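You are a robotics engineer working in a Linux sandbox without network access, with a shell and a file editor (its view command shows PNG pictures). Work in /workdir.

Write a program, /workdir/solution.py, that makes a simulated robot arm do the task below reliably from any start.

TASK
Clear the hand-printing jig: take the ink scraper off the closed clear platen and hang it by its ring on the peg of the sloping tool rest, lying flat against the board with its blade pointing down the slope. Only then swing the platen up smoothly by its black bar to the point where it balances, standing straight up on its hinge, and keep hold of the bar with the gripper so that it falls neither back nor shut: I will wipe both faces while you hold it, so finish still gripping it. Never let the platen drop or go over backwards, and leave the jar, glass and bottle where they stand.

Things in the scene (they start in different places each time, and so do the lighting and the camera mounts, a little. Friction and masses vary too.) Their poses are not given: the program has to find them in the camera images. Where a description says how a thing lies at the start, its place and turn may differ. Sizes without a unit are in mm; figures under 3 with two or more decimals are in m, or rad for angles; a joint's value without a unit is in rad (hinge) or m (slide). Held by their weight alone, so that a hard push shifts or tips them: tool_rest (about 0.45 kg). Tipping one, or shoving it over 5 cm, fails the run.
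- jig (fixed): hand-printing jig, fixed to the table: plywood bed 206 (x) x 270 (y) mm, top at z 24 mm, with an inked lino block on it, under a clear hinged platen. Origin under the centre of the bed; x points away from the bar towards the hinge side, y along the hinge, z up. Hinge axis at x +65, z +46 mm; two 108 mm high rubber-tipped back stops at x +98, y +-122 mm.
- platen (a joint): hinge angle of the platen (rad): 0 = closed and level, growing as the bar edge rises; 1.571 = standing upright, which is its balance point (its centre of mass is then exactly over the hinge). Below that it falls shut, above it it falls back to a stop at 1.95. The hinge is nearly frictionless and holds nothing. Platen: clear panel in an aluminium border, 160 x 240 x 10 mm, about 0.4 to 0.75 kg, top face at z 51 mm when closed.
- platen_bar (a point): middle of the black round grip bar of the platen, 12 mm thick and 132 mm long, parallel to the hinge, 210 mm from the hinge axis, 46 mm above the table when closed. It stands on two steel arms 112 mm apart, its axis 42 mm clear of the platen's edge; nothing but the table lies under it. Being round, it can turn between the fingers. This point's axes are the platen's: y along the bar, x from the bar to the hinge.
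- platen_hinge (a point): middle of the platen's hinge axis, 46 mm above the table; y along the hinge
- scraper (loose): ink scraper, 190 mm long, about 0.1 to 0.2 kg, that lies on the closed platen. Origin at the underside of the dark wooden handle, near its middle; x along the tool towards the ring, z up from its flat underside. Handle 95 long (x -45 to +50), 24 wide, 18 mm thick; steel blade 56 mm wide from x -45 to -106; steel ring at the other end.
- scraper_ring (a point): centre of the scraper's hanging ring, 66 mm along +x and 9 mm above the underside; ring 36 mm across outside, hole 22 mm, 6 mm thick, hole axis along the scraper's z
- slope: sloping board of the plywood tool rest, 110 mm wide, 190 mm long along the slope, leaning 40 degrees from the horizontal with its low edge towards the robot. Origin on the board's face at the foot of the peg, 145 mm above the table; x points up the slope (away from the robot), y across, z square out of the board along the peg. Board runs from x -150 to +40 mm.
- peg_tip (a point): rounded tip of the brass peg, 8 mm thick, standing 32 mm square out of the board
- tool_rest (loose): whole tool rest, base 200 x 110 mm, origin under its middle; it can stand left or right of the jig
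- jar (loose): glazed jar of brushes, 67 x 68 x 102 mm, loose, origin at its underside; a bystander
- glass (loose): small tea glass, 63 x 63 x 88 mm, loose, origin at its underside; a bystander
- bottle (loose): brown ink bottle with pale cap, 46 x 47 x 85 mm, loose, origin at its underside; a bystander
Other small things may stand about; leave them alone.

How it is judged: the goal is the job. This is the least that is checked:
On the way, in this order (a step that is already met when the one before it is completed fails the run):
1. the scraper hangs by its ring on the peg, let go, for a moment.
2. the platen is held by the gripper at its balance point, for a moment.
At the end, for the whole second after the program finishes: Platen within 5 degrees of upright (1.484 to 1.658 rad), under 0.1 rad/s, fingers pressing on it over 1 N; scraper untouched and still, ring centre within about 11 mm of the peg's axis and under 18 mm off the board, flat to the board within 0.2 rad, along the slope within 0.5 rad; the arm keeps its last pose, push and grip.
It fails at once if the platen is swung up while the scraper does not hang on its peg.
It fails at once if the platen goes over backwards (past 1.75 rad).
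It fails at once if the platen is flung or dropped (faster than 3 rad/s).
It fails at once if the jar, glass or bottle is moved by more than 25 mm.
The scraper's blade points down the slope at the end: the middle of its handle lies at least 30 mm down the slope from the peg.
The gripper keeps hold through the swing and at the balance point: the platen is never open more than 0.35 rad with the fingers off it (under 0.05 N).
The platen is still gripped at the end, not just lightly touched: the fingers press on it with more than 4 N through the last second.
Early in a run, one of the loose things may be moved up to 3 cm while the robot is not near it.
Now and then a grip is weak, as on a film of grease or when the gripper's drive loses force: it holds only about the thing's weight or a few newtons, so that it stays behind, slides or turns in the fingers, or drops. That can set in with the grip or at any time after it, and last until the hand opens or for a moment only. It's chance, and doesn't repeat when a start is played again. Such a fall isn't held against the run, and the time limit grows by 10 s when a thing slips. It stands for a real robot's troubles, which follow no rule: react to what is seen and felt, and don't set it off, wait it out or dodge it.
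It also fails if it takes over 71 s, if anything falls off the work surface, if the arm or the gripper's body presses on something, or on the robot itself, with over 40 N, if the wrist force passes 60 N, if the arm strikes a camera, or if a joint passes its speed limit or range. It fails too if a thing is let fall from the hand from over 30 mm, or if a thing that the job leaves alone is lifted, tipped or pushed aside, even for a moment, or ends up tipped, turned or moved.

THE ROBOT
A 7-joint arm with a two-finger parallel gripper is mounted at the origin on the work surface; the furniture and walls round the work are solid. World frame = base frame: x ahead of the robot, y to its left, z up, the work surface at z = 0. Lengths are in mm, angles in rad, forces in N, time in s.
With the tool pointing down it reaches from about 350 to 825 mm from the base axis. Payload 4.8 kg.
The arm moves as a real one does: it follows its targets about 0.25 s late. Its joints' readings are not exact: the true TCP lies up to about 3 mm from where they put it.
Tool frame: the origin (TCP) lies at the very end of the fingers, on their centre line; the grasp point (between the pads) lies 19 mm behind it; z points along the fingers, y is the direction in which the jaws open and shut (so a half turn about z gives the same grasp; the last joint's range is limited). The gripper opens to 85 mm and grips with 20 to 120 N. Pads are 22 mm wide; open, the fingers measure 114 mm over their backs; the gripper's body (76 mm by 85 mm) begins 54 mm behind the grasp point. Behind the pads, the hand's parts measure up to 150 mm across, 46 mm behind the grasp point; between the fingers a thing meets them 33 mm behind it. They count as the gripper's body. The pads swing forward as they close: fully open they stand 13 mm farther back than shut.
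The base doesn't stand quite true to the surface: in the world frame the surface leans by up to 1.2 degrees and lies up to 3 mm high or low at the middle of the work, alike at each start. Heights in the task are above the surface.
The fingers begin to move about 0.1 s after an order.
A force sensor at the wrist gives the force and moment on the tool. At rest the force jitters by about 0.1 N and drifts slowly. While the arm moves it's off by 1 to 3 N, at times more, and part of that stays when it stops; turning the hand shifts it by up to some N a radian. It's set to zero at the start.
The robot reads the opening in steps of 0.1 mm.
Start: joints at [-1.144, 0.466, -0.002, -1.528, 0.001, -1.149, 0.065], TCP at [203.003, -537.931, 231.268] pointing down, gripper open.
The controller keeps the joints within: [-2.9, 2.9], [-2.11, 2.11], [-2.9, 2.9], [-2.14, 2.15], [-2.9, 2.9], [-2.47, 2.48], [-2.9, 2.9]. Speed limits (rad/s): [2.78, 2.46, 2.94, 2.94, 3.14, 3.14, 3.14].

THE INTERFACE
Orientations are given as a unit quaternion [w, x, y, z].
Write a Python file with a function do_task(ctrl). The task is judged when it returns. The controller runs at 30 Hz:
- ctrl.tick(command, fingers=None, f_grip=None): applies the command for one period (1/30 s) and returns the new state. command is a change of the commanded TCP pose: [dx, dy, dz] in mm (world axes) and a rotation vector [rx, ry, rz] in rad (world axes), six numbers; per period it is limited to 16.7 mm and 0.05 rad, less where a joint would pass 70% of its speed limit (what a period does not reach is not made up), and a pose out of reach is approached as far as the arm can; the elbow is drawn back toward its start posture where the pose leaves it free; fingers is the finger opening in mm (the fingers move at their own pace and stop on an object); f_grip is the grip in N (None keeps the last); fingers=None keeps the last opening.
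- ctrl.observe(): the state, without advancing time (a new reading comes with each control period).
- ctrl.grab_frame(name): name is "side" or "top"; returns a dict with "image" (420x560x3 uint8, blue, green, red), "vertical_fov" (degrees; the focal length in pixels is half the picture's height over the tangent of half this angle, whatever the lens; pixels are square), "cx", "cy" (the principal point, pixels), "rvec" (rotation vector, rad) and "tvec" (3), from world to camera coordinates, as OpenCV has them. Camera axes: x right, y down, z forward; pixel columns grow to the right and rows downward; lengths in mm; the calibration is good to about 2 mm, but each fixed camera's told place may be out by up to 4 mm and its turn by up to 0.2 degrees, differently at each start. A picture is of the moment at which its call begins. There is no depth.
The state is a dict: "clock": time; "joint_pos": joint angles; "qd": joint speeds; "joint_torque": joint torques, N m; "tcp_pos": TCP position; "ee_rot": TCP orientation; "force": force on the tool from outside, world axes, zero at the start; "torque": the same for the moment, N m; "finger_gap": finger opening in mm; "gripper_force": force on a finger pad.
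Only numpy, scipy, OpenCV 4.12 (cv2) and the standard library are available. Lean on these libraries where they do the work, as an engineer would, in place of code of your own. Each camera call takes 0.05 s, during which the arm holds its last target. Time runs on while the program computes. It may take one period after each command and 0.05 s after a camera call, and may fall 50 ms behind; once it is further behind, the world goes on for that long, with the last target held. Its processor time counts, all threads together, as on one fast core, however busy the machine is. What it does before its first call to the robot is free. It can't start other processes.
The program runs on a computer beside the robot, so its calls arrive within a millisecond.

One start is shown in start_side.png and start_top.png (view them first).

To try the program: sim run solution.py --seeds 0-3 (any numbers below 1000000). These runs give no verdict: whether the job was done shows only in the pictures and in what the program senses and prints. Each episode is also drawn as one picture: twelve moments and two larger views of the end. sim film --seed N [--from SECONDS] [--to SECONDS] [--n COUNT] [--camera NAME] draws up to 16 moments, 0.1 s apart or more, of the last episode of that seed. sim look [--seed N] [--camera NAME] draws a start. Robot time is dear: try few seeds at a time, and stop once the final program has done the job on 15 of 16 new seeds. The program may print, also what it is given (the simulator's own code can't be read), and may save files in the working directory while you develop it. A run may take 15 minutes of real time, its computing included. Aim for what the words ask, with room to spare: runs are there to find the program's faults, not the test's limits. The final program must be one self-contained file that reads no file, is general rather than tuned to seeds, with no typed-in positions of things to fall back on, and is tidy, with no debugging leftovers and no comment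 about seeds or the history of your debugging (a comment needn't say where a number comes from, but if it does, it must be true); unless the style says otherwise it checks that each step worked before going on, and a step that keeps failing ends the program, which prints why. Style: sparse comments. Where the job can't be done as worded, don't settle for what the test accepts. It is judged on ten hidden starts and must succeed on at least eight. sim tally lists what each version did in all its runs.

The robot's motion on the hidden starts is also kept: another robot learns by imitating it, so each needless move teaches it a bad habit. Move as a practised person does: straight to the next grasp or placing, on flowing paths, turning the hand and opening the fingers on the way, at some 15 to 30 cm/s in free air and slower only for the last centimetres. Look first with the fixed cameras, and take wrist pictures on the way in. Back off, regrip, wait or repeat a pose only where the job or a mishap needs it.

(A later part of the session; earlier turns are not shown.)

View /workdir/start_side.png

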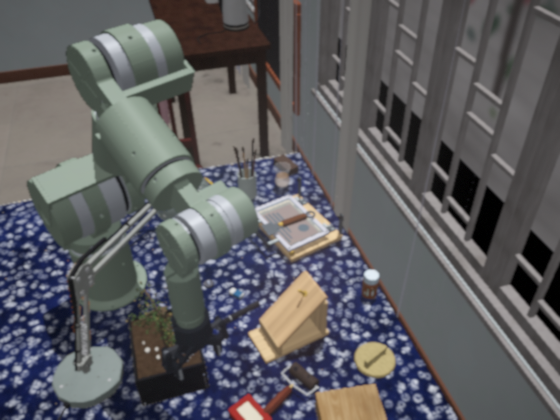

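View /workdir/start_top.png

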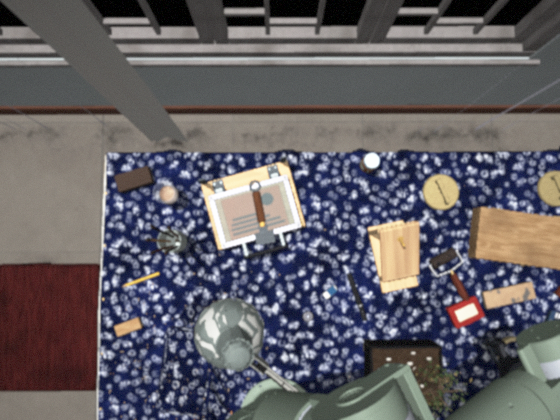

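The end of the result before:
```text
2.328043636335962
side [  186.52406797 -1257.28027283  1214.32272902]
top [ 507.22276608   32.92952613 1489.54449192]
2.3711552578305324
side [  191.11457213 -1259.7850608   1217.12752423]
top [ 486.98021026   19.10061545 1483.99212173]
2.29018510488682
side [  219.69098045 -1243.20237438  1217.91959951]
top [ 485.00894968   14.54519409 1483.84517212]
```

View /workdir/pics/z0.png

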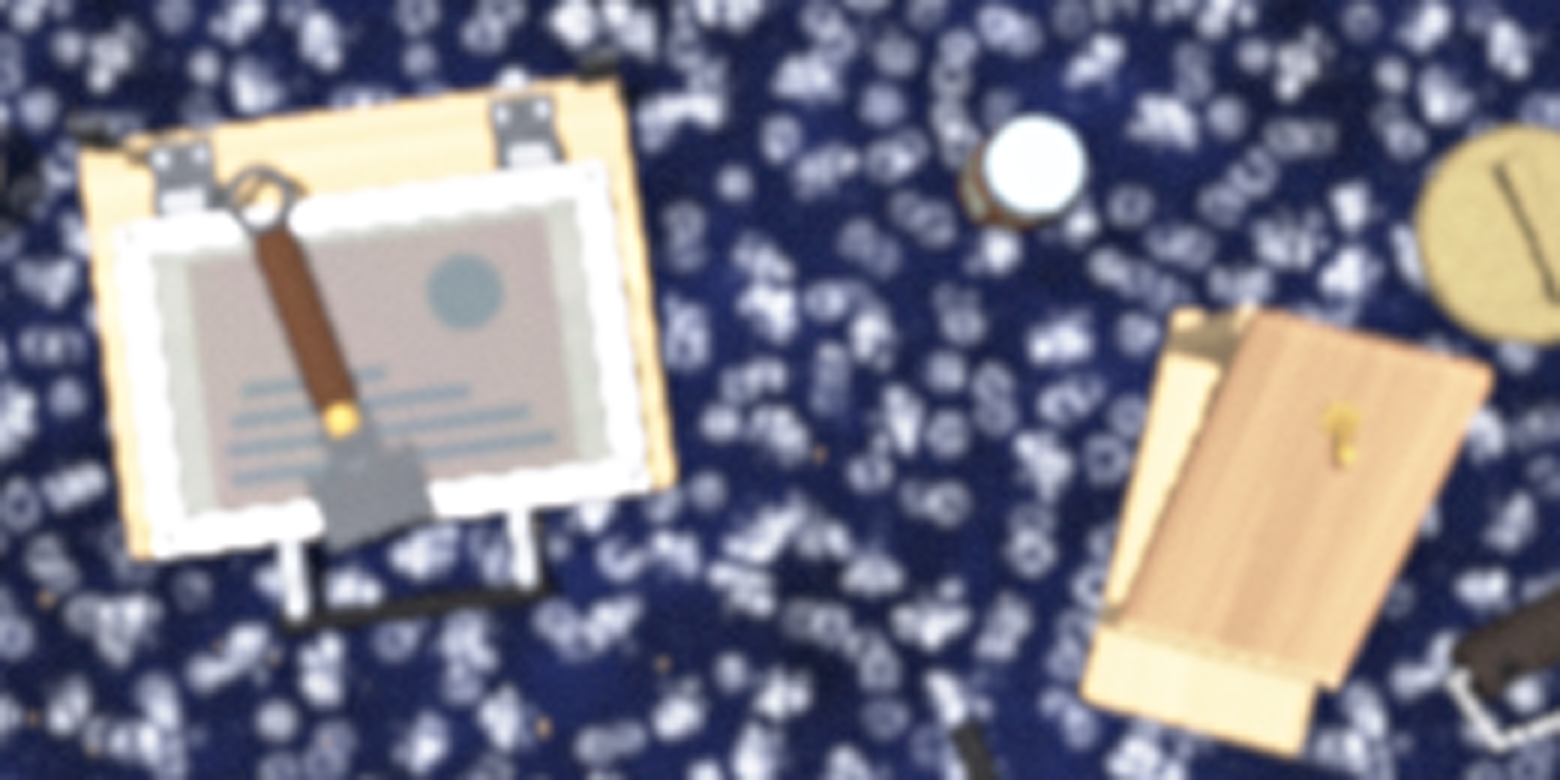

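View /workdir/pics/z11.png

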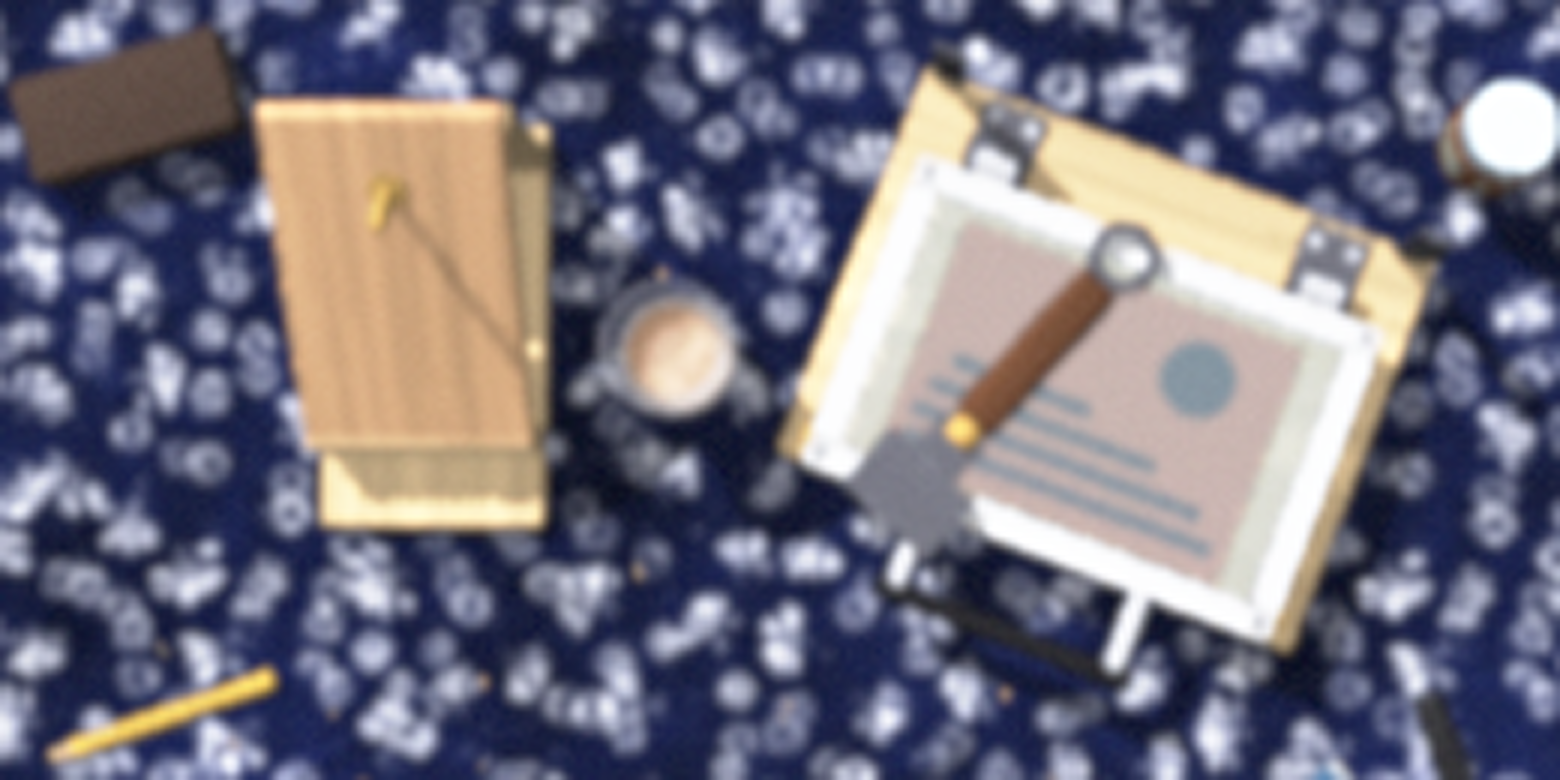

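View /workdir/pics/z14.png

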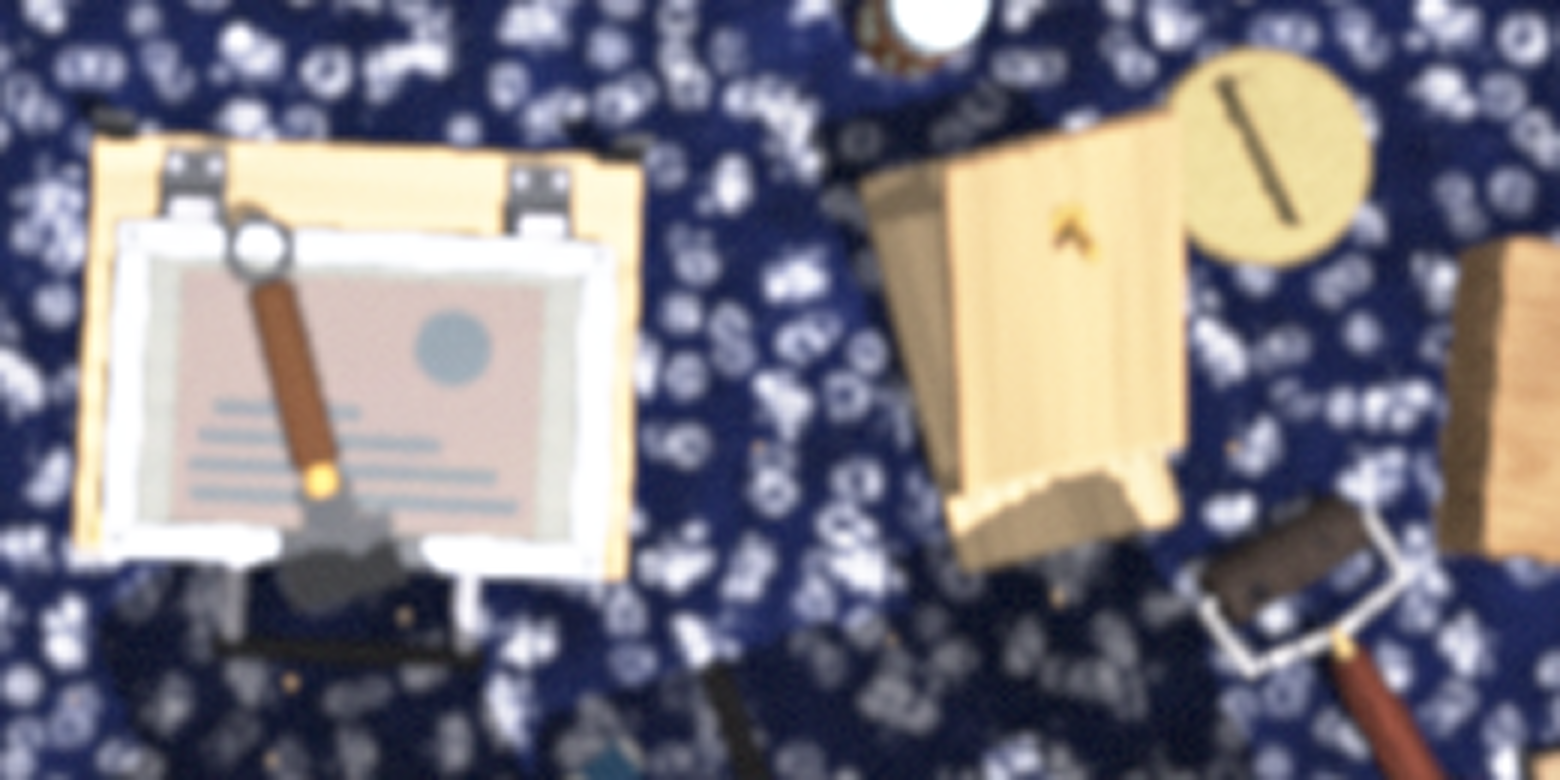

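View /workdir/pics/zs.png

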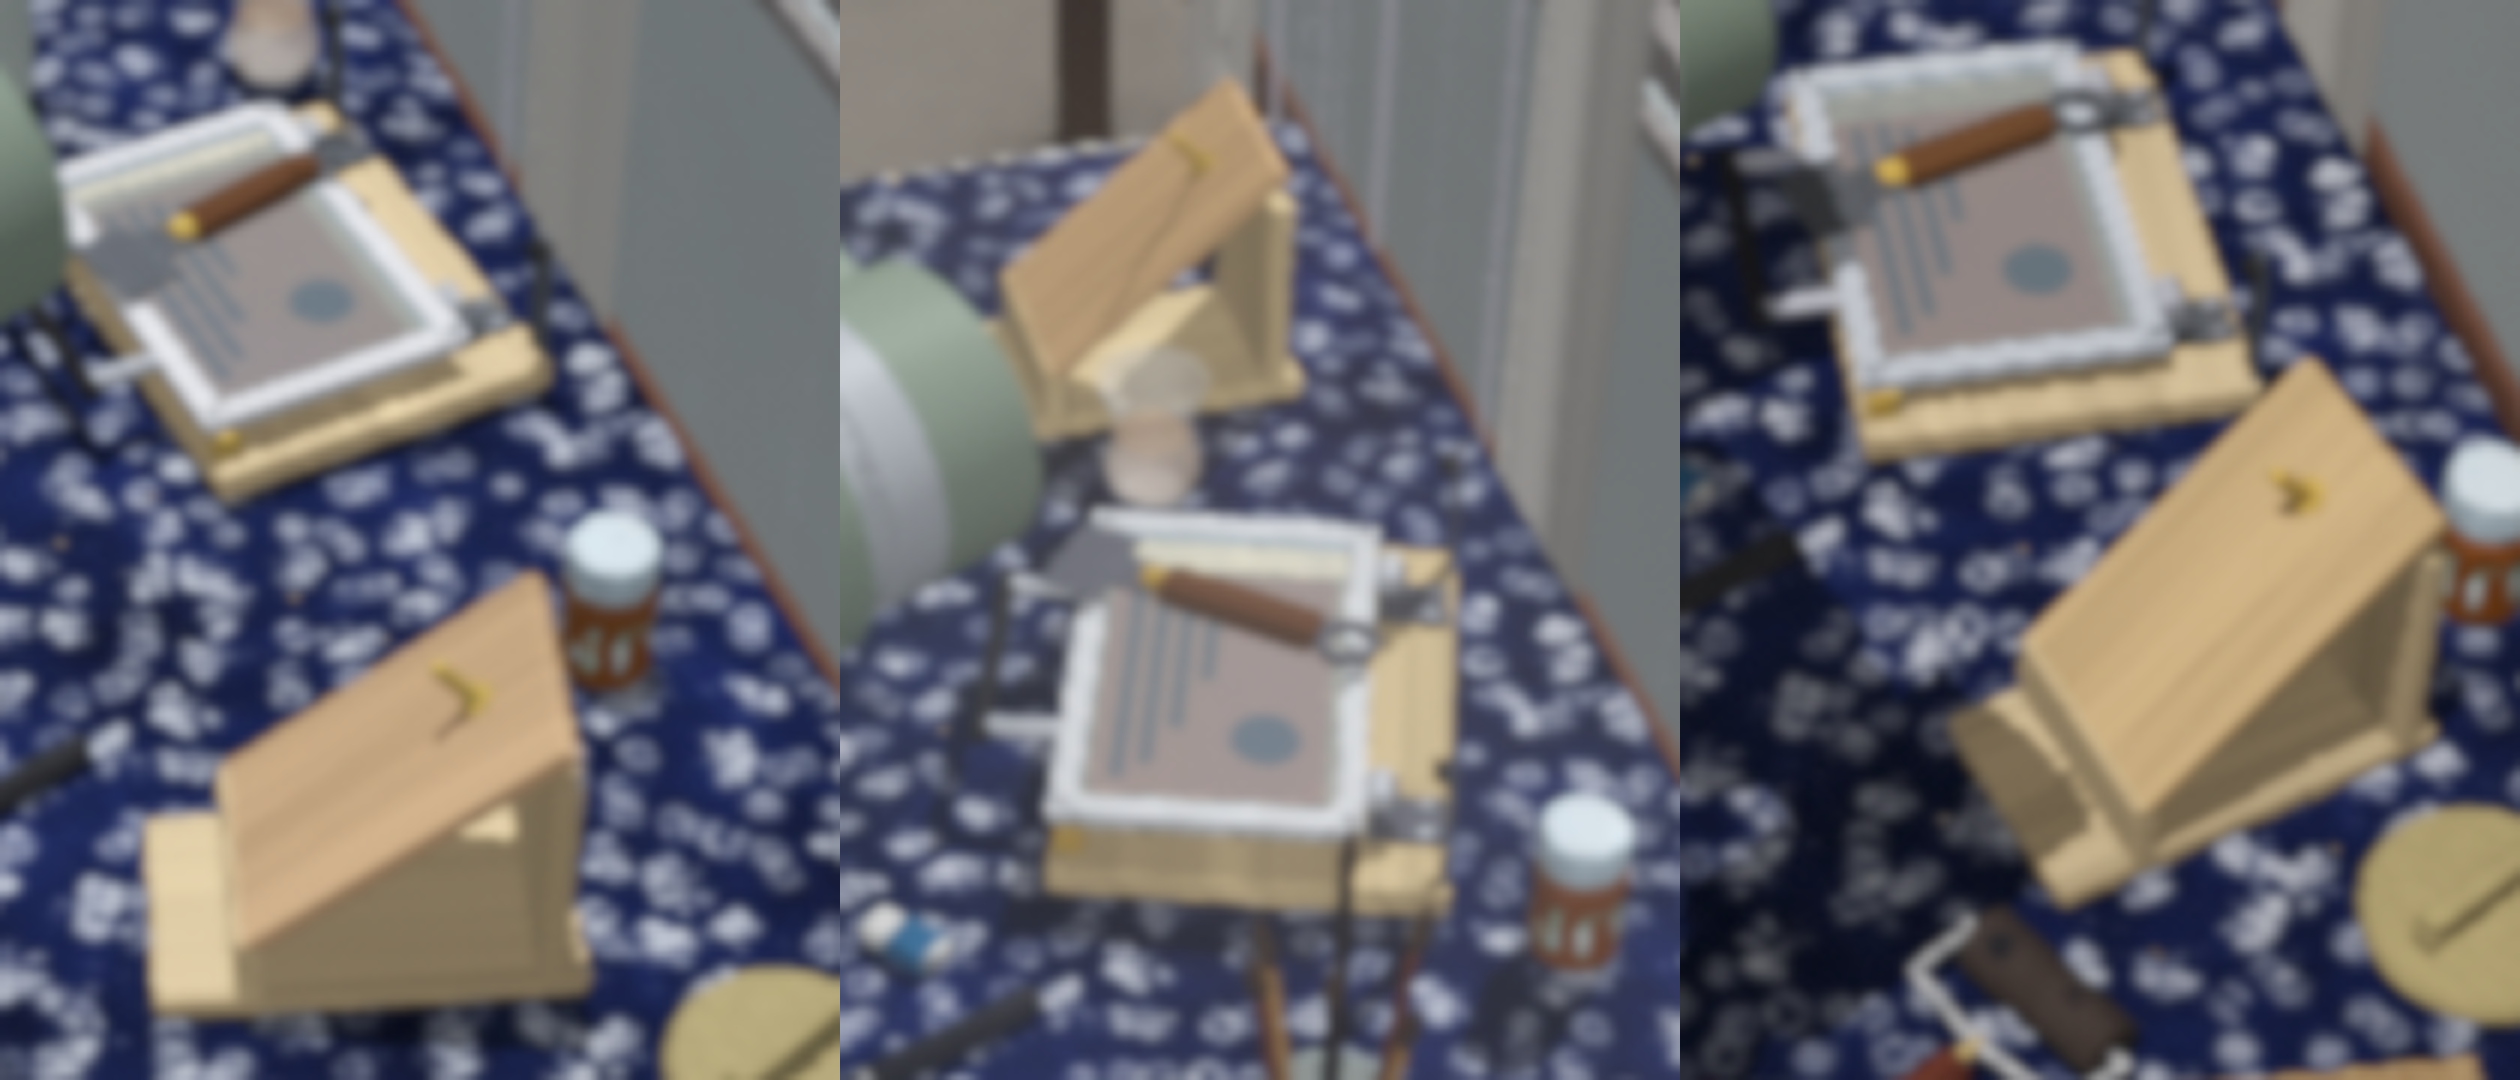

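```bash
cd /workdir; cat > e1.py <<'E'
import numpy as np, pickle
from scipy.spatial.transform import Rotation as Rot
def R_(s): return Rot.from_quat(s['ee_rot'],scalar_first=True)
def do_task(ctrl):
    s=ctrl.observe(); P=[s['tcp_pos'].copy(),R_(s)]; log=[]; F=[]
    def mv(p,yaw,tilt,T,fing=None):
        R=Rot.from_euler('ZY',[yaw,-tilt])*Rot.from_euler('x',np.pi)
        d=np.r_[np.array(p)-P[0],(R*P[1].inv()).as_rotvec()]; n=int(T*30)
        u=np.linspace(0,1,n+1); u=u**3*(10-15*u+6*u*u)
        for k,du in enumerate(np.r_[np.diff(u),np.zeros(25)]):
            s=ctrl.tick(d*du,fingers=fing); P[0]=P[0]+d[:3]*du; P[1]=Rot.from_rotvec(d[3:]*du)*P[1]
            log.append((s,P[0].copy(),P[1].as_quat()))
        print(np.round(s['tcp_pos']-P[0],2),np.round((R_(s)*P[1].inv()).as_rotvec(),4),np.round(s['joint_pos'],2),np.round(s['force'],1))
        F.append((s,{n:ctrl.grab_frame(n) for n in('side','top')}))
    mv([550,-300,330],-0.4,0,2,40)
    mv([600,0,300],0,0,1.5,0)
    mv([720,50,300],0,0,1.5,85)
    mv([600,330,330],0,0,2)
    mv([620,330,330],0,.5,2)
    mv([600,-300,330],0,.7,4)
    mv([300,-560,330],-1,0,3)
    mv([50,-660,450],-1.4,0,3)
    pickle.dump((log,F),open('data/e1.pkl','wb'))
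E
sim run e1.py --seeds 0; sim look --camera foo; python3 -c "
import pickle,cv2,numpy as np
l,F=pickle.load(open('data/e1.pkl','rb'))
g=lambda L,n:np.vstack([np.hstack(L[i:i+n]) for i in range(0,len(L),n)])
cv2.imwrite('pics/a.png',g([f[n]['image'] for s,f in F for n in f],4))"
```

View /workdir/pics/a.png

```text
seed 0: stopped at 24.21 s: the arm or the gripper's body pressed on something with over 40 N (arm upper on desk_lamp_c2) (24.21 s)
  peaks (forces smoothed over 0.04 s; joint_speed as a share of its limit): {'wrist_N': 0.91, 'joint_speed': 0.41}
  printed:
    [-0.06 -0.8   0.5 ] [-0.0014 -0.0005  0.0001] [-0.59  0.46  0.23 -1.27 -0.1  -1.43  0.04] [-5.5 -1.2 -0.2]
    [ 0.19 -0.99  0.72] [-0.0014 -0.0017 -0.0001] [-0.08  0.42  0.21 -1.41 -0.09 -1.32  0.13] [-7.4 -3.6 -0.1]
    [ 0.52 -1.98  1.1 ] [-0.0046 -0.0026 -0.0003] [ 0.    0.7   0.26 -0.94 -0.17 -1.51  0.21] [-7.4 -3.  -0.2]
    [ 1.2  -1.77  1.55] [-0.0034 -0.005  -0.001 ] [ 0.45  0.6   0.21 -1.03 -0.13 -1.51  0.63] [-7.3 -3.6  0.2]
    [-0.01 -1.86  0.46] [-0.0037 -0.0022  0.0005] [ 0.79  0.41 -0.13 -1.54 -0.36 -0.82  0.88] [-6.7 -3.1 -3. ]
    [ 1.82 -0.48  3.4 ] [-0.0003 -0.0045  0.0024] [-0.6   0.26 -0.05 -1.69  0.66 -0.71 -1.05] [-5.6 -3.5 -3.6]
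    [ 0.17 -0.4   1.82] [-0.0017 -0.0012  0.0001] [-0.98  0.55 -0.07 -1.14  0.04 -1.45 -0.05] [-1.4  0.6  0.1]
seed 0 drawn, picture: /workdir/pics/film_17_0.png
1 run
refused: cameras: side, top
Traceback (most recent call last):
  File "<string>", line 3, in <module>
    l,F=pickle.load(open('data/e1.pkl','rb'))
                    ~~~~^^^^^^^^^^^^^^^^^^^^
FileNotFoundError: [Errno 2] No such file or directory: 'data/e1.pkl'
```

```text
The path /workdir/pics/a.png does not exist. Please provide a valid path.
```

View /workdir/pics/film_17_0.png

```bash
cd /workdir; sed -i '/50,-660/d;/300,-560/d' e1.py; sim run e1.py --seeds 1; python3 -c "
import pickle,cv2,numpy as np
l,F=pickle.load(open('data/e1.pkl','rb'))
g=lambda L,n:np.vstack([np.hstack(L[i:i+n]) for i in range(0,len(L),n)])
cv2.imwrite('pics/a.png',g([f[n]['image'] for s,f in F for n in f],4))"
```

View /workdir/pics/a.png

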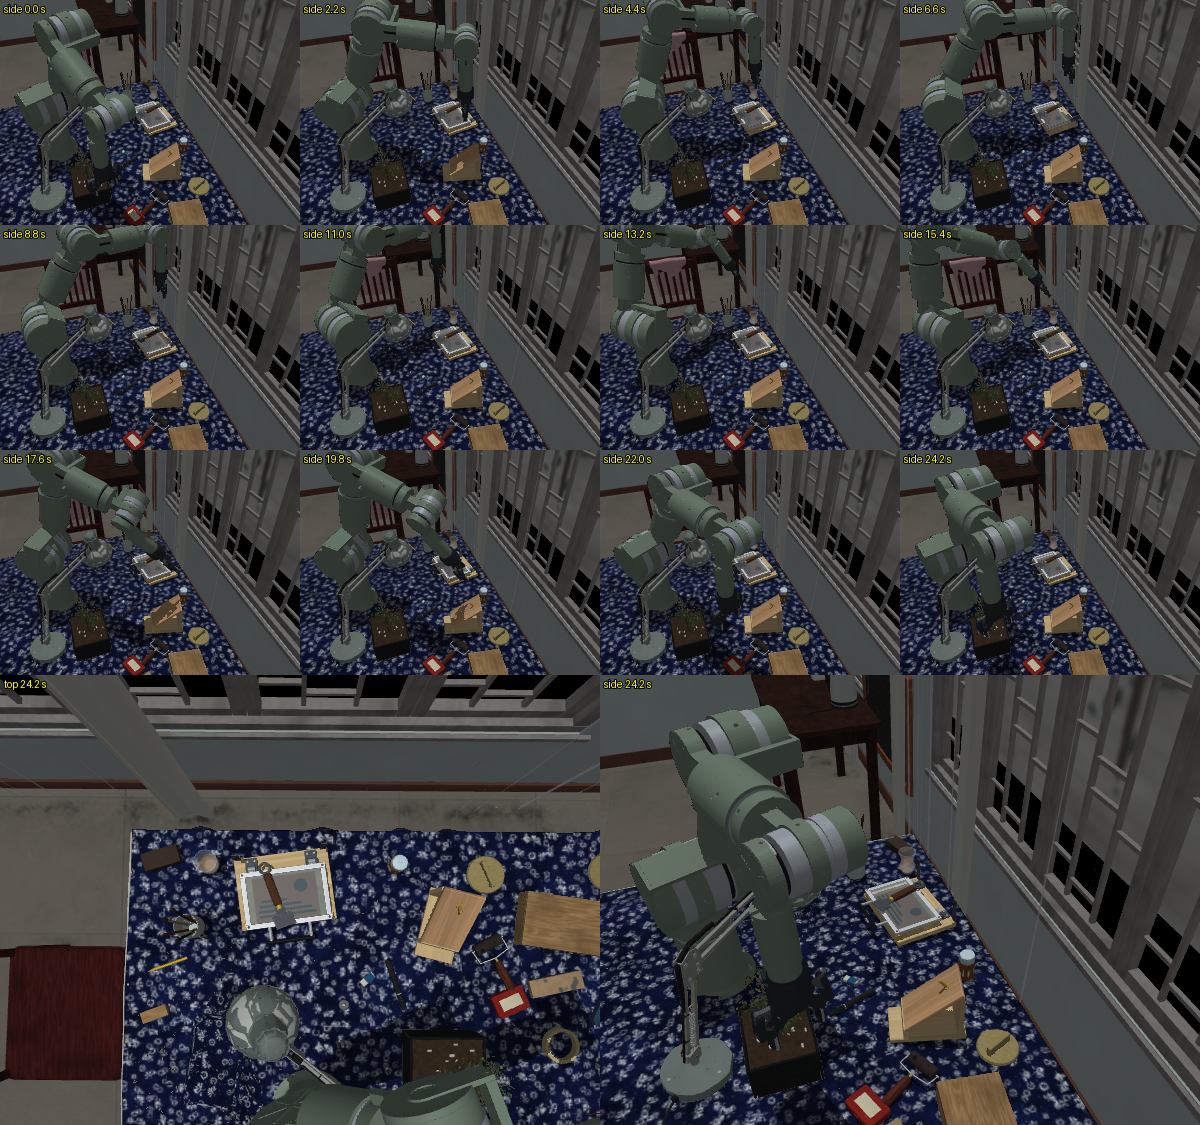

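```text
seed 1: ran (19.9 s)
  peaks (forces smoothed over 0.04 s; joint_speed as a share of its limit): {'wrist_N': 0.91, 'joint_speed': 0.41}
  printed:
    [-0.06 -0.79  0.51] [-0.0014 -0.0005  0.0001] [-0.59  0.46  0.23 -1.27 -0.1  -1.43  0.04] [ 1.9  3.6 -0.2]
    [ 0.19 -0.98  0.72] [-0.0014 -0.0017 -0.0001] [-0.08  0.42  0.21 -1.41 -0.09 -1.32  0.13] [ 1.8  5.5 -0. ]
    [ 0.52 -1.99  1.1 ] [-0.0046 -0.0026 -0.0003] [ 0.    0.7   0.26 -0.94 -0.17 -1.51  0.21] [1.8 5.1 0.1]
    [ 1.2  -1.77  1.56] [-0.0034 -0.005  -0.0011] [ 0.45  0.6   0.21 -1.03 -0.13 -1.51  0.63] [ 2.   5.1 -0. ]
    [-0.01 -1.87  0.46] [-0.0037 -0.0022  0.0005] [ 0.79  0.41 -0.13 -1.54 -0.36 -0.82  0.88] [-0.5  5.2  2.1]
    [ 1.82 -0.48  3.4 ] [-0.0003 -0.0045  0.0024] [-0.6   0.26 -0.05 -1.69  0.66 -0.71 -1.05] [-1.9  5.2  2.5]
seed 1 drawn, picture: /workdir/pics/film_18_1.png
1 run
```

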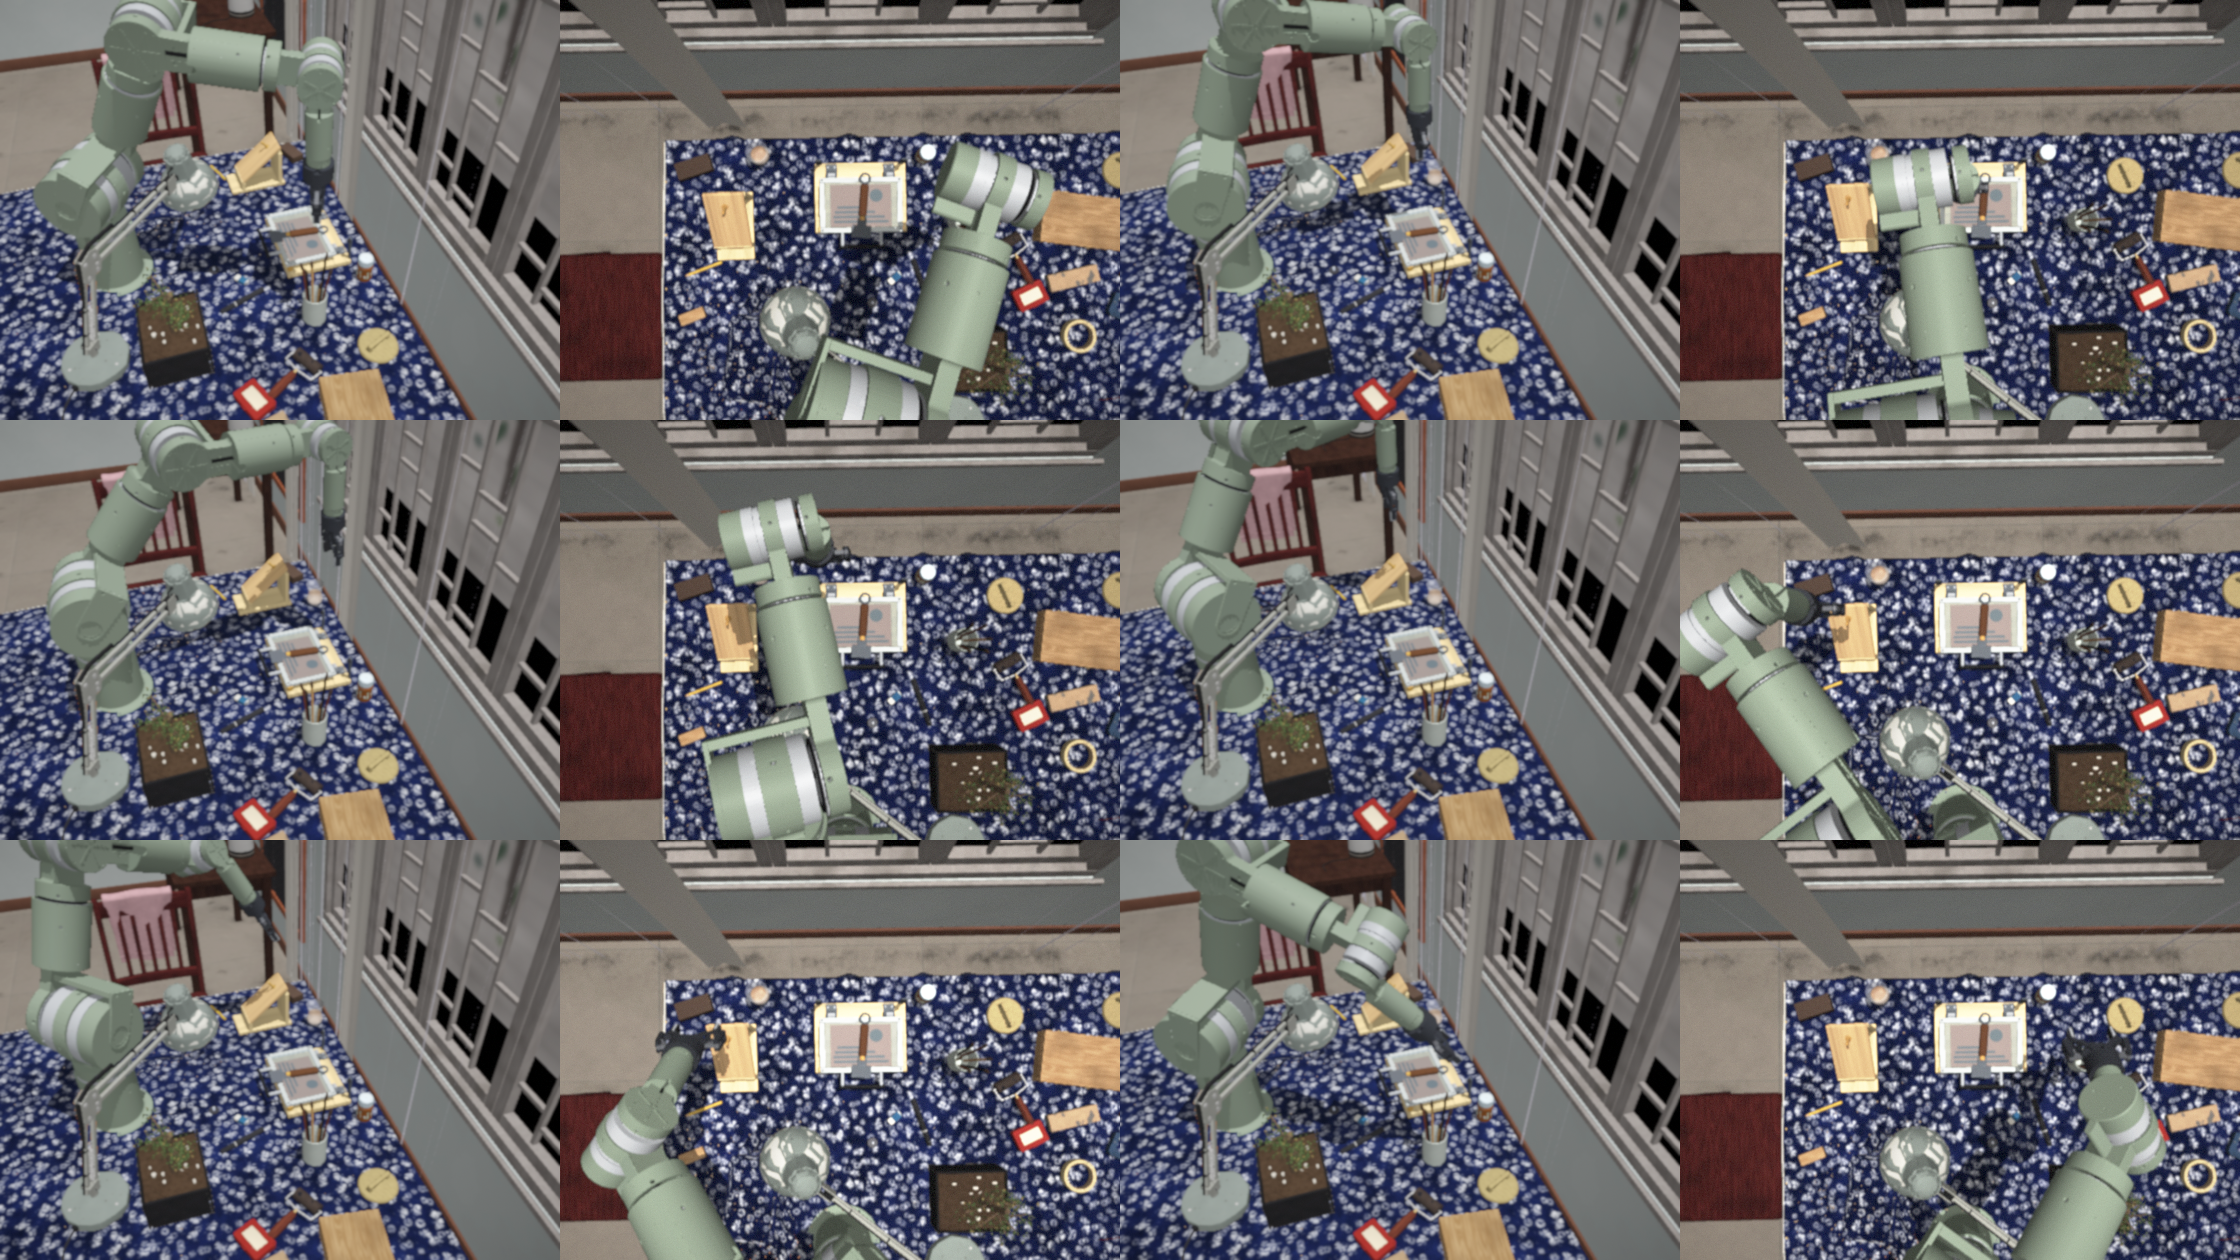

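```bash
cd /workdir; cat > k.py <<'E'
import pickle,cv2,numpy as np
from scipy.spatial.transform import Rotation as Rot
from scipy.optimize import least_squares
np.set_printoptions(precision=3,suppress=True,linewidth=160)
l,F=pickle.load(open('data/e1.pkl','rb'))
fr=F[-1][1]
def P(f):
    fo=210/np.tan(np.radians(f['vertical_fov']/2));return np.array([[fo,0,f['cx']],[0,fo,f['cy']],[0,0,1]])@np.c_[cv2.Rodrigues(f['rvec'])[0],f['tvec']]
def tri(a,b):
    X=cv2.triangulatePoints(P(fr['side']),P(fr['top']),np.array(a,float),np.array(b,float));return (X[:3]/X[3]).ravel()
print('lamp top',tri([177,150],[243,345]),'shade',tri([193,190],[234,320]))
print('brush',tri([313,250],[420,218]))
def fk(q,p):
    R=np.eye(3);x=np.zeros(3);pts=[]
    for i,(ax,sg) in enumerate(zip('zyzyzyz',[1,1,1,-1,1,-1,1])):
        R=R@Rot.from_euler(ax,sg*q[i]).as_matrix()
        if i%2==0: x=x+R@p[3*(i//2):3*(i//2)+3]; pts.append(x)
        else: x=x+R@np.r_[p[12+i-1:12+i+1],0]
    return x,R,pts
S=[a[0] for a in l[::5]]
r=least_squares(lambda p:np.r_[np.concatenate([fk(s['joint_pos'],p)[0]-s['tcp_pos'] for s in S]),1e-4*p],np.zeros(18));print(r.x,np.abs(r.fun).max())
for s in S[::30]:print((Rot.from_matrix(fk(s['joint_pos'],r.x)[1]).inv()*Rot.from_quat(s['ee_rot'],scalar_first=True)).as_rotvec())
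for s,p,q in l[:160:2]: print(round(s['clock'],2),p,s['tcp_pos']-p,s['force'],s['torque'],round(s['finger_gap'],1),round(s['gripper_force'],1))
E
python3 k.py
```

```text
lamp top [249.426  95.912 343.814] shade [275.207 130.557 159.095]
brush [ 527.891 -342.746  257.843]
[  0.    54.8  347.08   0.   -41.64 463.42   0.   -31.9  401.18   0.    -0.   365.59  -0.    54.8   -0.   -41.64  -0.   -31.9 ] 0.0463419989056494
[-0.     0.     3.142]
[ 0.    -0.     3.142]
[ 0.    -0.     3.142]
[-0.     0.     3.142]
0.03 [ 202.883 -537.493  230.598] [-0.02  -0.013  0.001] [-0.03  -0.02   0.075] [ 0.    -0.007 -0.001] 85.4 0.0
0.1 [ 203.269 -537.229  230.708] [-0.398 -0.278 -0.111] [ 0.122 -0.022  0.   ] [-0.009  0.004  0.006] 85.4 0.0
0.17 [ 204.633 -536.296  231.099] [-1.769 -1.209 -0.504] [-0.022  0.125  0.036] [ 0.005 -0.004 -0.007] 77.6 0.0
0.23 [ 207.46  -534.362  231.908] [-4.593 -3.141 -1.316] [ 0.029 -0.08   0.017] [-0.005 -0.006  0.005] 68.7 0.0
0.3 [ 212.105 -531.184  233.238] [-9.238 -6.321 -2.642] [-0.084 -0.061 -0.018] [-0.004 -0.001 -0.006] 59.0 0.0
0.37 [ 218.806 -526.599  235.158] [-15.476 -10.728  -4.557] [-0.384 -0.245 -0.198] [-0.004  0.024  0.003] 49.1 0.0
0.43 [ 227.694 -520.518  237.703] [-22.211 -16.116  -6.609] [-0.85  -0.152 -0.338] [-0.019  0.045  0.003] 40.5 0.0
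0.5 [ 238.801 -512.919  240.883] [-28.119 -22.276  -8.221] [-0.751  0.554  0.12 ] [-0.019  0.058  0.003] 40.0 0.0
0.57 [ 252.07  -503.84   244.683] [-33.697 -27.843  -9.498] [0.448 0.416 0.778] [-0.028  0.024  0.001] 40.0 0.0
0.63 [ 267.37  -493.372  249.065] [-40.563 -32.291 -11.131] [-0.663 -0.081 -0.912] [-0.029  0.032  0.001] 40.0 0.0
0.7 [ 284.502 -481.65   253.971] [-47.644 -36.072 -12.971] [ 0.09  -0.1   -1.183] [-0.012  0.03   0.004] 40.0 0.0
0.77 [ 303.209 -468.851  259.328] [-54.281 -39.661 -14.607] [ 0.076  0.864 -0.729] [-0.007  0.028  0.012] 40.0 0.0
0.83 [ 323.19  -455.181  265.049] [-60.064 -43.485 -15.833] [-0.847  0.126 -0.067] [-0.014  0.033  0.   ] 40.0 0.0
0.9 [ 344.106 -440.87   271.039] [-64.962 -47.124 -16.789] [ 0.136  0.722 -0.066] [-0.007  0.031  0.023] 40.0 0.0
0.97 [ 365.594 -426.169  277.192] [-68.933 -49.977 -17.682] [ 1.304  0.671 -0.179] [-0.024  0.     0.014] 40.0 0.0
1.03 [ 387.273 -411.336  283.401] [-72.434 -51.06  -19.178] [-0.063 -0.233  1.358] [-0.018  0.014  0.022] 40.0 0.0
1.1 [ 408.761 -396.634  289.554] [-75.652 -50.197 -21.384] [-0.577  1.17  -0.407] [0.016 0.014 0.017] 40.0 0.0
1.17 [ 429.677 -382.324  295.544] [-77.396 -48.892 -22.87 ] [-0.565  0.735 -1.872] [0.018 0.025 0.03 ] 40.0 0.0
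1.23 [ 449.658 -368.653  301.265] [-76.758 -48.022 -22.757] [ 0.798  1.993 -0.169] [ 0.023 -0.005  0.035] 40.0 0.0
1.3 [ 468.365 -355.854  306.623] [-74.266 -46.778 -21.683] [0.999 1.637 1.32 ] [-0.011 -0.014  0.049] 40.0 0.0
1.37 [ 485.497 -344.132  311.528] [-70.523 -44.609 -19.412] [2.584 2.578 0.848] [ 0.017 -0.013  0.047] 40.0 0.0
1.43 [ 500.797 -333.664  315.91 ] [-65.734 -41.494 -16.196] [ 4.067  3.558 -1.312] [ 0.018 -0.02   0.038] 40.0 0.0
1.5 [ 514.066 -324.585  319.71 ] [-60.033 -37.547 -13.091] [ 1.786  2.472 -0.049] [ 0.045 -0.021  0.043] 40.0 0.0
1.57 [ 525.173 -316.987  322.89 ] [-53.528 -32.93  -10.53 ] [ 1.709  3.378 -0.213] [ 0.032 -0.027  0.051] 40.0 0.0
1.63 [ 534.061 -310.906  325.435] [-46.44  -27.825  -8.54 ] [ 1.405  3.859 -0.637] [ 0.034 -0.029  0.055] 40.0 0.0
1.7 [ 540.762 -306.32   327.355] [-39.015 -22.467  -6.894] [ 1.357  2.617 -0.286] [ 0.04  -0.037  0.057] 40.0 0.0
1.77 [ 545.407 -303.142  328.685] [-31.508 -17.056  -5.376] [1.415 3.751 0.284] [ 0.053 -0.045  0.055] 40.0 0.0
1.83 [ 548.234 -301.208  329.494] [-24.189 -12.084  -3.757] [2.251 3.947 1.277] [ 0.053 -0.033  0.058] 40.0 0.0
1.9 [ 549.598 -300.275  329.885] [-17.14   -8.353  -2.077] [2.521 3.847 0.839] [ 0.056 -0.038  0.064] 40.0 0.0
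1.97 [ 549.984 -300.011  329.996] [-11.024  -5.702  -0.884] [2.158 4.238 0.457] [ 0.041 -0.035  0.065] 40.0 0.0
2.03 [ 550. -300.  330.] [-6.613 -3.825 -0.49 ] [2.12  3.518 0.17 ] [ 0.013 -0.035  0.065] 40.0 0.0
2.1 [ 550. -300.  330.] [-3.552 -2.04  -0.633] [ 2.047  3.431 -0.086] [ 0.028 -0.017  0.056] 40.0 0.0
2.17 [ 550. -300.  330.] [-1.365 -0.349 -0.734] [ 2.348  3.886 -0.55 ] [ 0.051 -0.025  0.054] 40.0 0.0
2.23 [ 550. -300.  330.] [-0.352  0.251 -0.424] [ 2.515  3.638 -0.325] [ 0.029 -0.024  0.067] 40.0 0.0
2.3 [ 550. -300.  330.] [-0.407 -0.453  0.289] [ 2.296  3.695 -0.081] [ 0.025 -0.02   0.073] 40.0 0.0
2.37 [ 550. -300.  330.] [-0.781 -1.583  1.105] [ 2.116  3.48  -0.03 ] [ 0.011 -0.013  0.063] 40.0 0.0
2.43 [ 550. -300.  330.] [-0.999 -2.475  1.745] [ 1.634  3.252 -0.031] [ 0.019 -0.011  0.069] 40.0 0.0
2.5 [ 550. -300.  330.] [-0.971 -2.809  1.976] [1.855 3.356 0.04 ] [0.004 0.008 0.063] 40.0 0.0
2.57 [ 550. -300.  330.] [-0.553 -1.953  1.7  ] [ 1.877  3.672 -0.34 ] [ 0.028 -0.006  0.062] 40.0 0.0
2.63 [ 550. -300.  330.] [-0.284 -1.335  1.287] [1.951 3.544 0.074] [0.027 0.002 0.073] 40.0 0.0
2.7 [ 550. -300.  330.] [-0.186 -1.099  0.911] [1.846 3.367 0.066] [ 0.021 -0.024  0.06 ] 40.0 0.0
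2.77 [ 550. -300.  330.] [-0.12  -0.928  0.637] [ 1.774  3.447 -0.047] [ 0.015 -0.008  0.066] 40.0 0.0
2.83 [ 550. -300.  330.] [-0.063 -0.793  0.508] [ 1.903  3.562 -0.187] [ 0.025 -0.009  0.065] 40.0 0.0
3.0 [ 550.041 -299.754  329.975] [ 0.013 -0.872  0.657] [1.581 3.448 0.028] [ 0.021 -0.005  0.058] 40.0 0.0
3.07 [ 550.306 -298.164  329.816] [-0.205 -2.402  0.88 ] [ 1.696  3.359 -0.066] [ 0.022 -0.011  0.074] 36.5 0.0
3.13 [ 550.961 -294.235  329.424] [-0.807 -6.127  1.287] [1.608 3.366 0.123] [ 0.021 -0.007  0.059] 26.7 0.0
3.2 [ 552.113 -287.319  328.732] [ -1.935 -12.454   1.941] [ 2.042  3.295 -0.31 ] [0.006 0.005 0.052] 16.7 0.0
3.27 [ 553.821 -277.077  327.708] [ -3.23  -21.258   2.955] [ 1.783  3.121 -0.33 ] [-0.002  0.011  0.058] 6.7 0.0
3.33 [ 556.093 -263.439  326.344] [ -4.257 -31.915   4.307] [ 1.238  2.873 -0.432] [-0.014  0.009  0.068] 0.1 0.0
3.4 [ 558.904 -246.574  324.657] [ -5.203 -43.273   5.099] [1.983 2.17  0.552] [-0.032 -0.005  0.06 ] 0.0 0.0
3.47 [ 562.193 -226.843  322.684] [ -6.309 -54.134   4.608] [2.103 2.64  0.321] [-0.046 -0.012  0.053] 0.0 0.0
3.53 [ 565.872 -204.768  320.477] [ -8.712 -63.475   4.132] [-0.07   2.871 -0.573] [-0.029 -0.009  0.061] 0.0 0.0
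3.6 [ 569.834 -180.994  318.099] [-11.268 -71.916   4.935] [ 1.754  2.952 -1.608] [-0.003 -0.007  0.07 ] 0.0 0.0
3.67 [ 573.959 -156.248  315.625] [-13.111 -79.682   6.891] [ 1.223  3.581 -0.879] [-0.004 -0.008  0.075] 0.0 0.0
3.73 [ 578.116 -131.305  313.131] [-14.164 -85.81    8.936] [ 2.147  3.612 -0.323] [-0.013  0.008  0.07 ] 0.0 0.0
3.8 [ 582.175 -106.951  310.695] [-14.298 -88.554  10.245] [2.882 3.229 0.255] [-0.001 -0.003  0.084] 0.0 0.0
3.87 [586.01  -83.94  308.394] [-13.88  -87.819  10.702] [ 1.404  3.949 -1.06 ] [ 0.004 -0.009  0.081] 0.0 0.0
3.93 [589.506 -62.963 306.296] [-13.221 -84.158  10.495] [ 0.177  4.383 -2.509] [ 0.036 -0.023  0.088] 0.0 0.0
4.0 [592.565 -44.608 304.461] [-12.349 -77.906   9.85 ] [ 1.49   4.918 -0.807] [ 0.048 -0.017  0.08 ] 0.0 0.0
4.07 [595.113 -29.323 302.932] [-11.269 -69.385   8.883] [2.162 5.829 0.204] [ 0.044 -0.014  0.076] 0.0 0.0
4.13 [597.104 -17.376 301.738] [-10.012 -59.058   7.826] [ 2.251  5.887 -0.121] [ 0.07  -0.013  0.085] 0.0 0.0
4.2 [598.53   -8.821 300.882] [ -8.528 -48.43    7.545] [ 1.744  4.927 -0.031] [ 0.061 -0.016  0.082] 0.0 0.0
4.27 [599.423  -3.46  300.346] [ -6.874 -37.305   7.766] [2.83  5.188 0.161] [ 0.073 -0.021  0.087] 0.0 0.0
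4.33 [599.866  -0.802 300.08 ] [ -5.443 -26.25    7.667] [1.634 5.374 0.935] [ 0.073 -0.002  0.091] 0.0 0.0
4.4 [599.995  -0.032 300.003] [ -4.281 -16.962   6.653] [1.684 6.068 1.176] [ 0.077 -0.006  0.095] 0.0 0.0
4.47 [600.  -0. 300.] [ -3.566 -10.257   4.685] [1.941 5.572 0.07 ] [ 0.038 -0.008  0.085] 0.0 0.0
4.53 [600.  -0. 300.] [-3.325 -5.223  2.095] [2.179 5.581 0.194] [ 0.046 -0.012  0.096] 0.0 0.0
4.6 [600.  -0. 300.] [-3.341 -1.58  -0.469] [2.329 5.546 0.327] [ 0.062 -0.031  0.096] 0.0 0.0
4.67 [600.  -0. 300.] [-3.545 -0.381 -2.301] [ 1.784  5.355 -0.487] [ 0.054 -0.011  0.092] 0.0 0.0
4.73 [600.  -0. 300.] [-2.995 -1.038 -2.511] [ 1.838  5.383 -0.025] [ 0.038 -0.007  0.103] 0.0 0.0
4.8 [600.  -0. 300.] [-1.874 -2.111 -1.559] [1.883 5.312 0.135] [ 0.028 -0.021  0.098] 0.0 0.0
4.87 [600.  -0. 300.] [-0.822 -2.826 -0.304] [2.054 5.245 0.038] [ 0.033 -0.026  0.09 ] 0.0 0.0
4.93 [600.  -0. 300.] [-0.142 -3.137  0.702] [1.595 5.222 0.059] [0.04  0.002 0.09 ] 0.0 0.0
5.0 [600.  -0. 300.] [ 0.157 -3.014  1.26 ] [1.583 4.829 0.266] [ 0.011 -0.004  0.087] 0.0 0.0
5.07 [600.  -0. 300.] [ 0.119 -2.015  1.305] [1.537 5.207 0.053] [ 0.049 -0.008  0.104] 0.0 0.0
5.13 [600.  -0. 300.] [ 0.099 -1.433  1.162] [1.947 5.458 0.142] [ 0.037 -0.011  0.089] 0.0 0.0
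5.2 [600.  -0. 300.] [ 0.146 -1.204  0.961] [1.725 5.404 0.1  ] [ 0.022 -0.009  0.095] 0.0 0.0
5.27 [600.  -0. 300.] [ 0.189 -0.984  0.72 ] [ 1.769  5.508 -0.046] [ 0.032 -0.018  0.097] 0.0 0.0
5.43 [600.098   0.041 300.   ] [ 0.198 -0.723  0.447] [1.85  5.286 0.126] [ 0.027 -0.007  0.088] 0.0 0.0
5.5 [600.734   0.306 300.   ] [-0.395 -0.89   0.462] [1.749 5.174 0.148] [ 0.016 -0.006  0.09 ] 3.6 0.0
```

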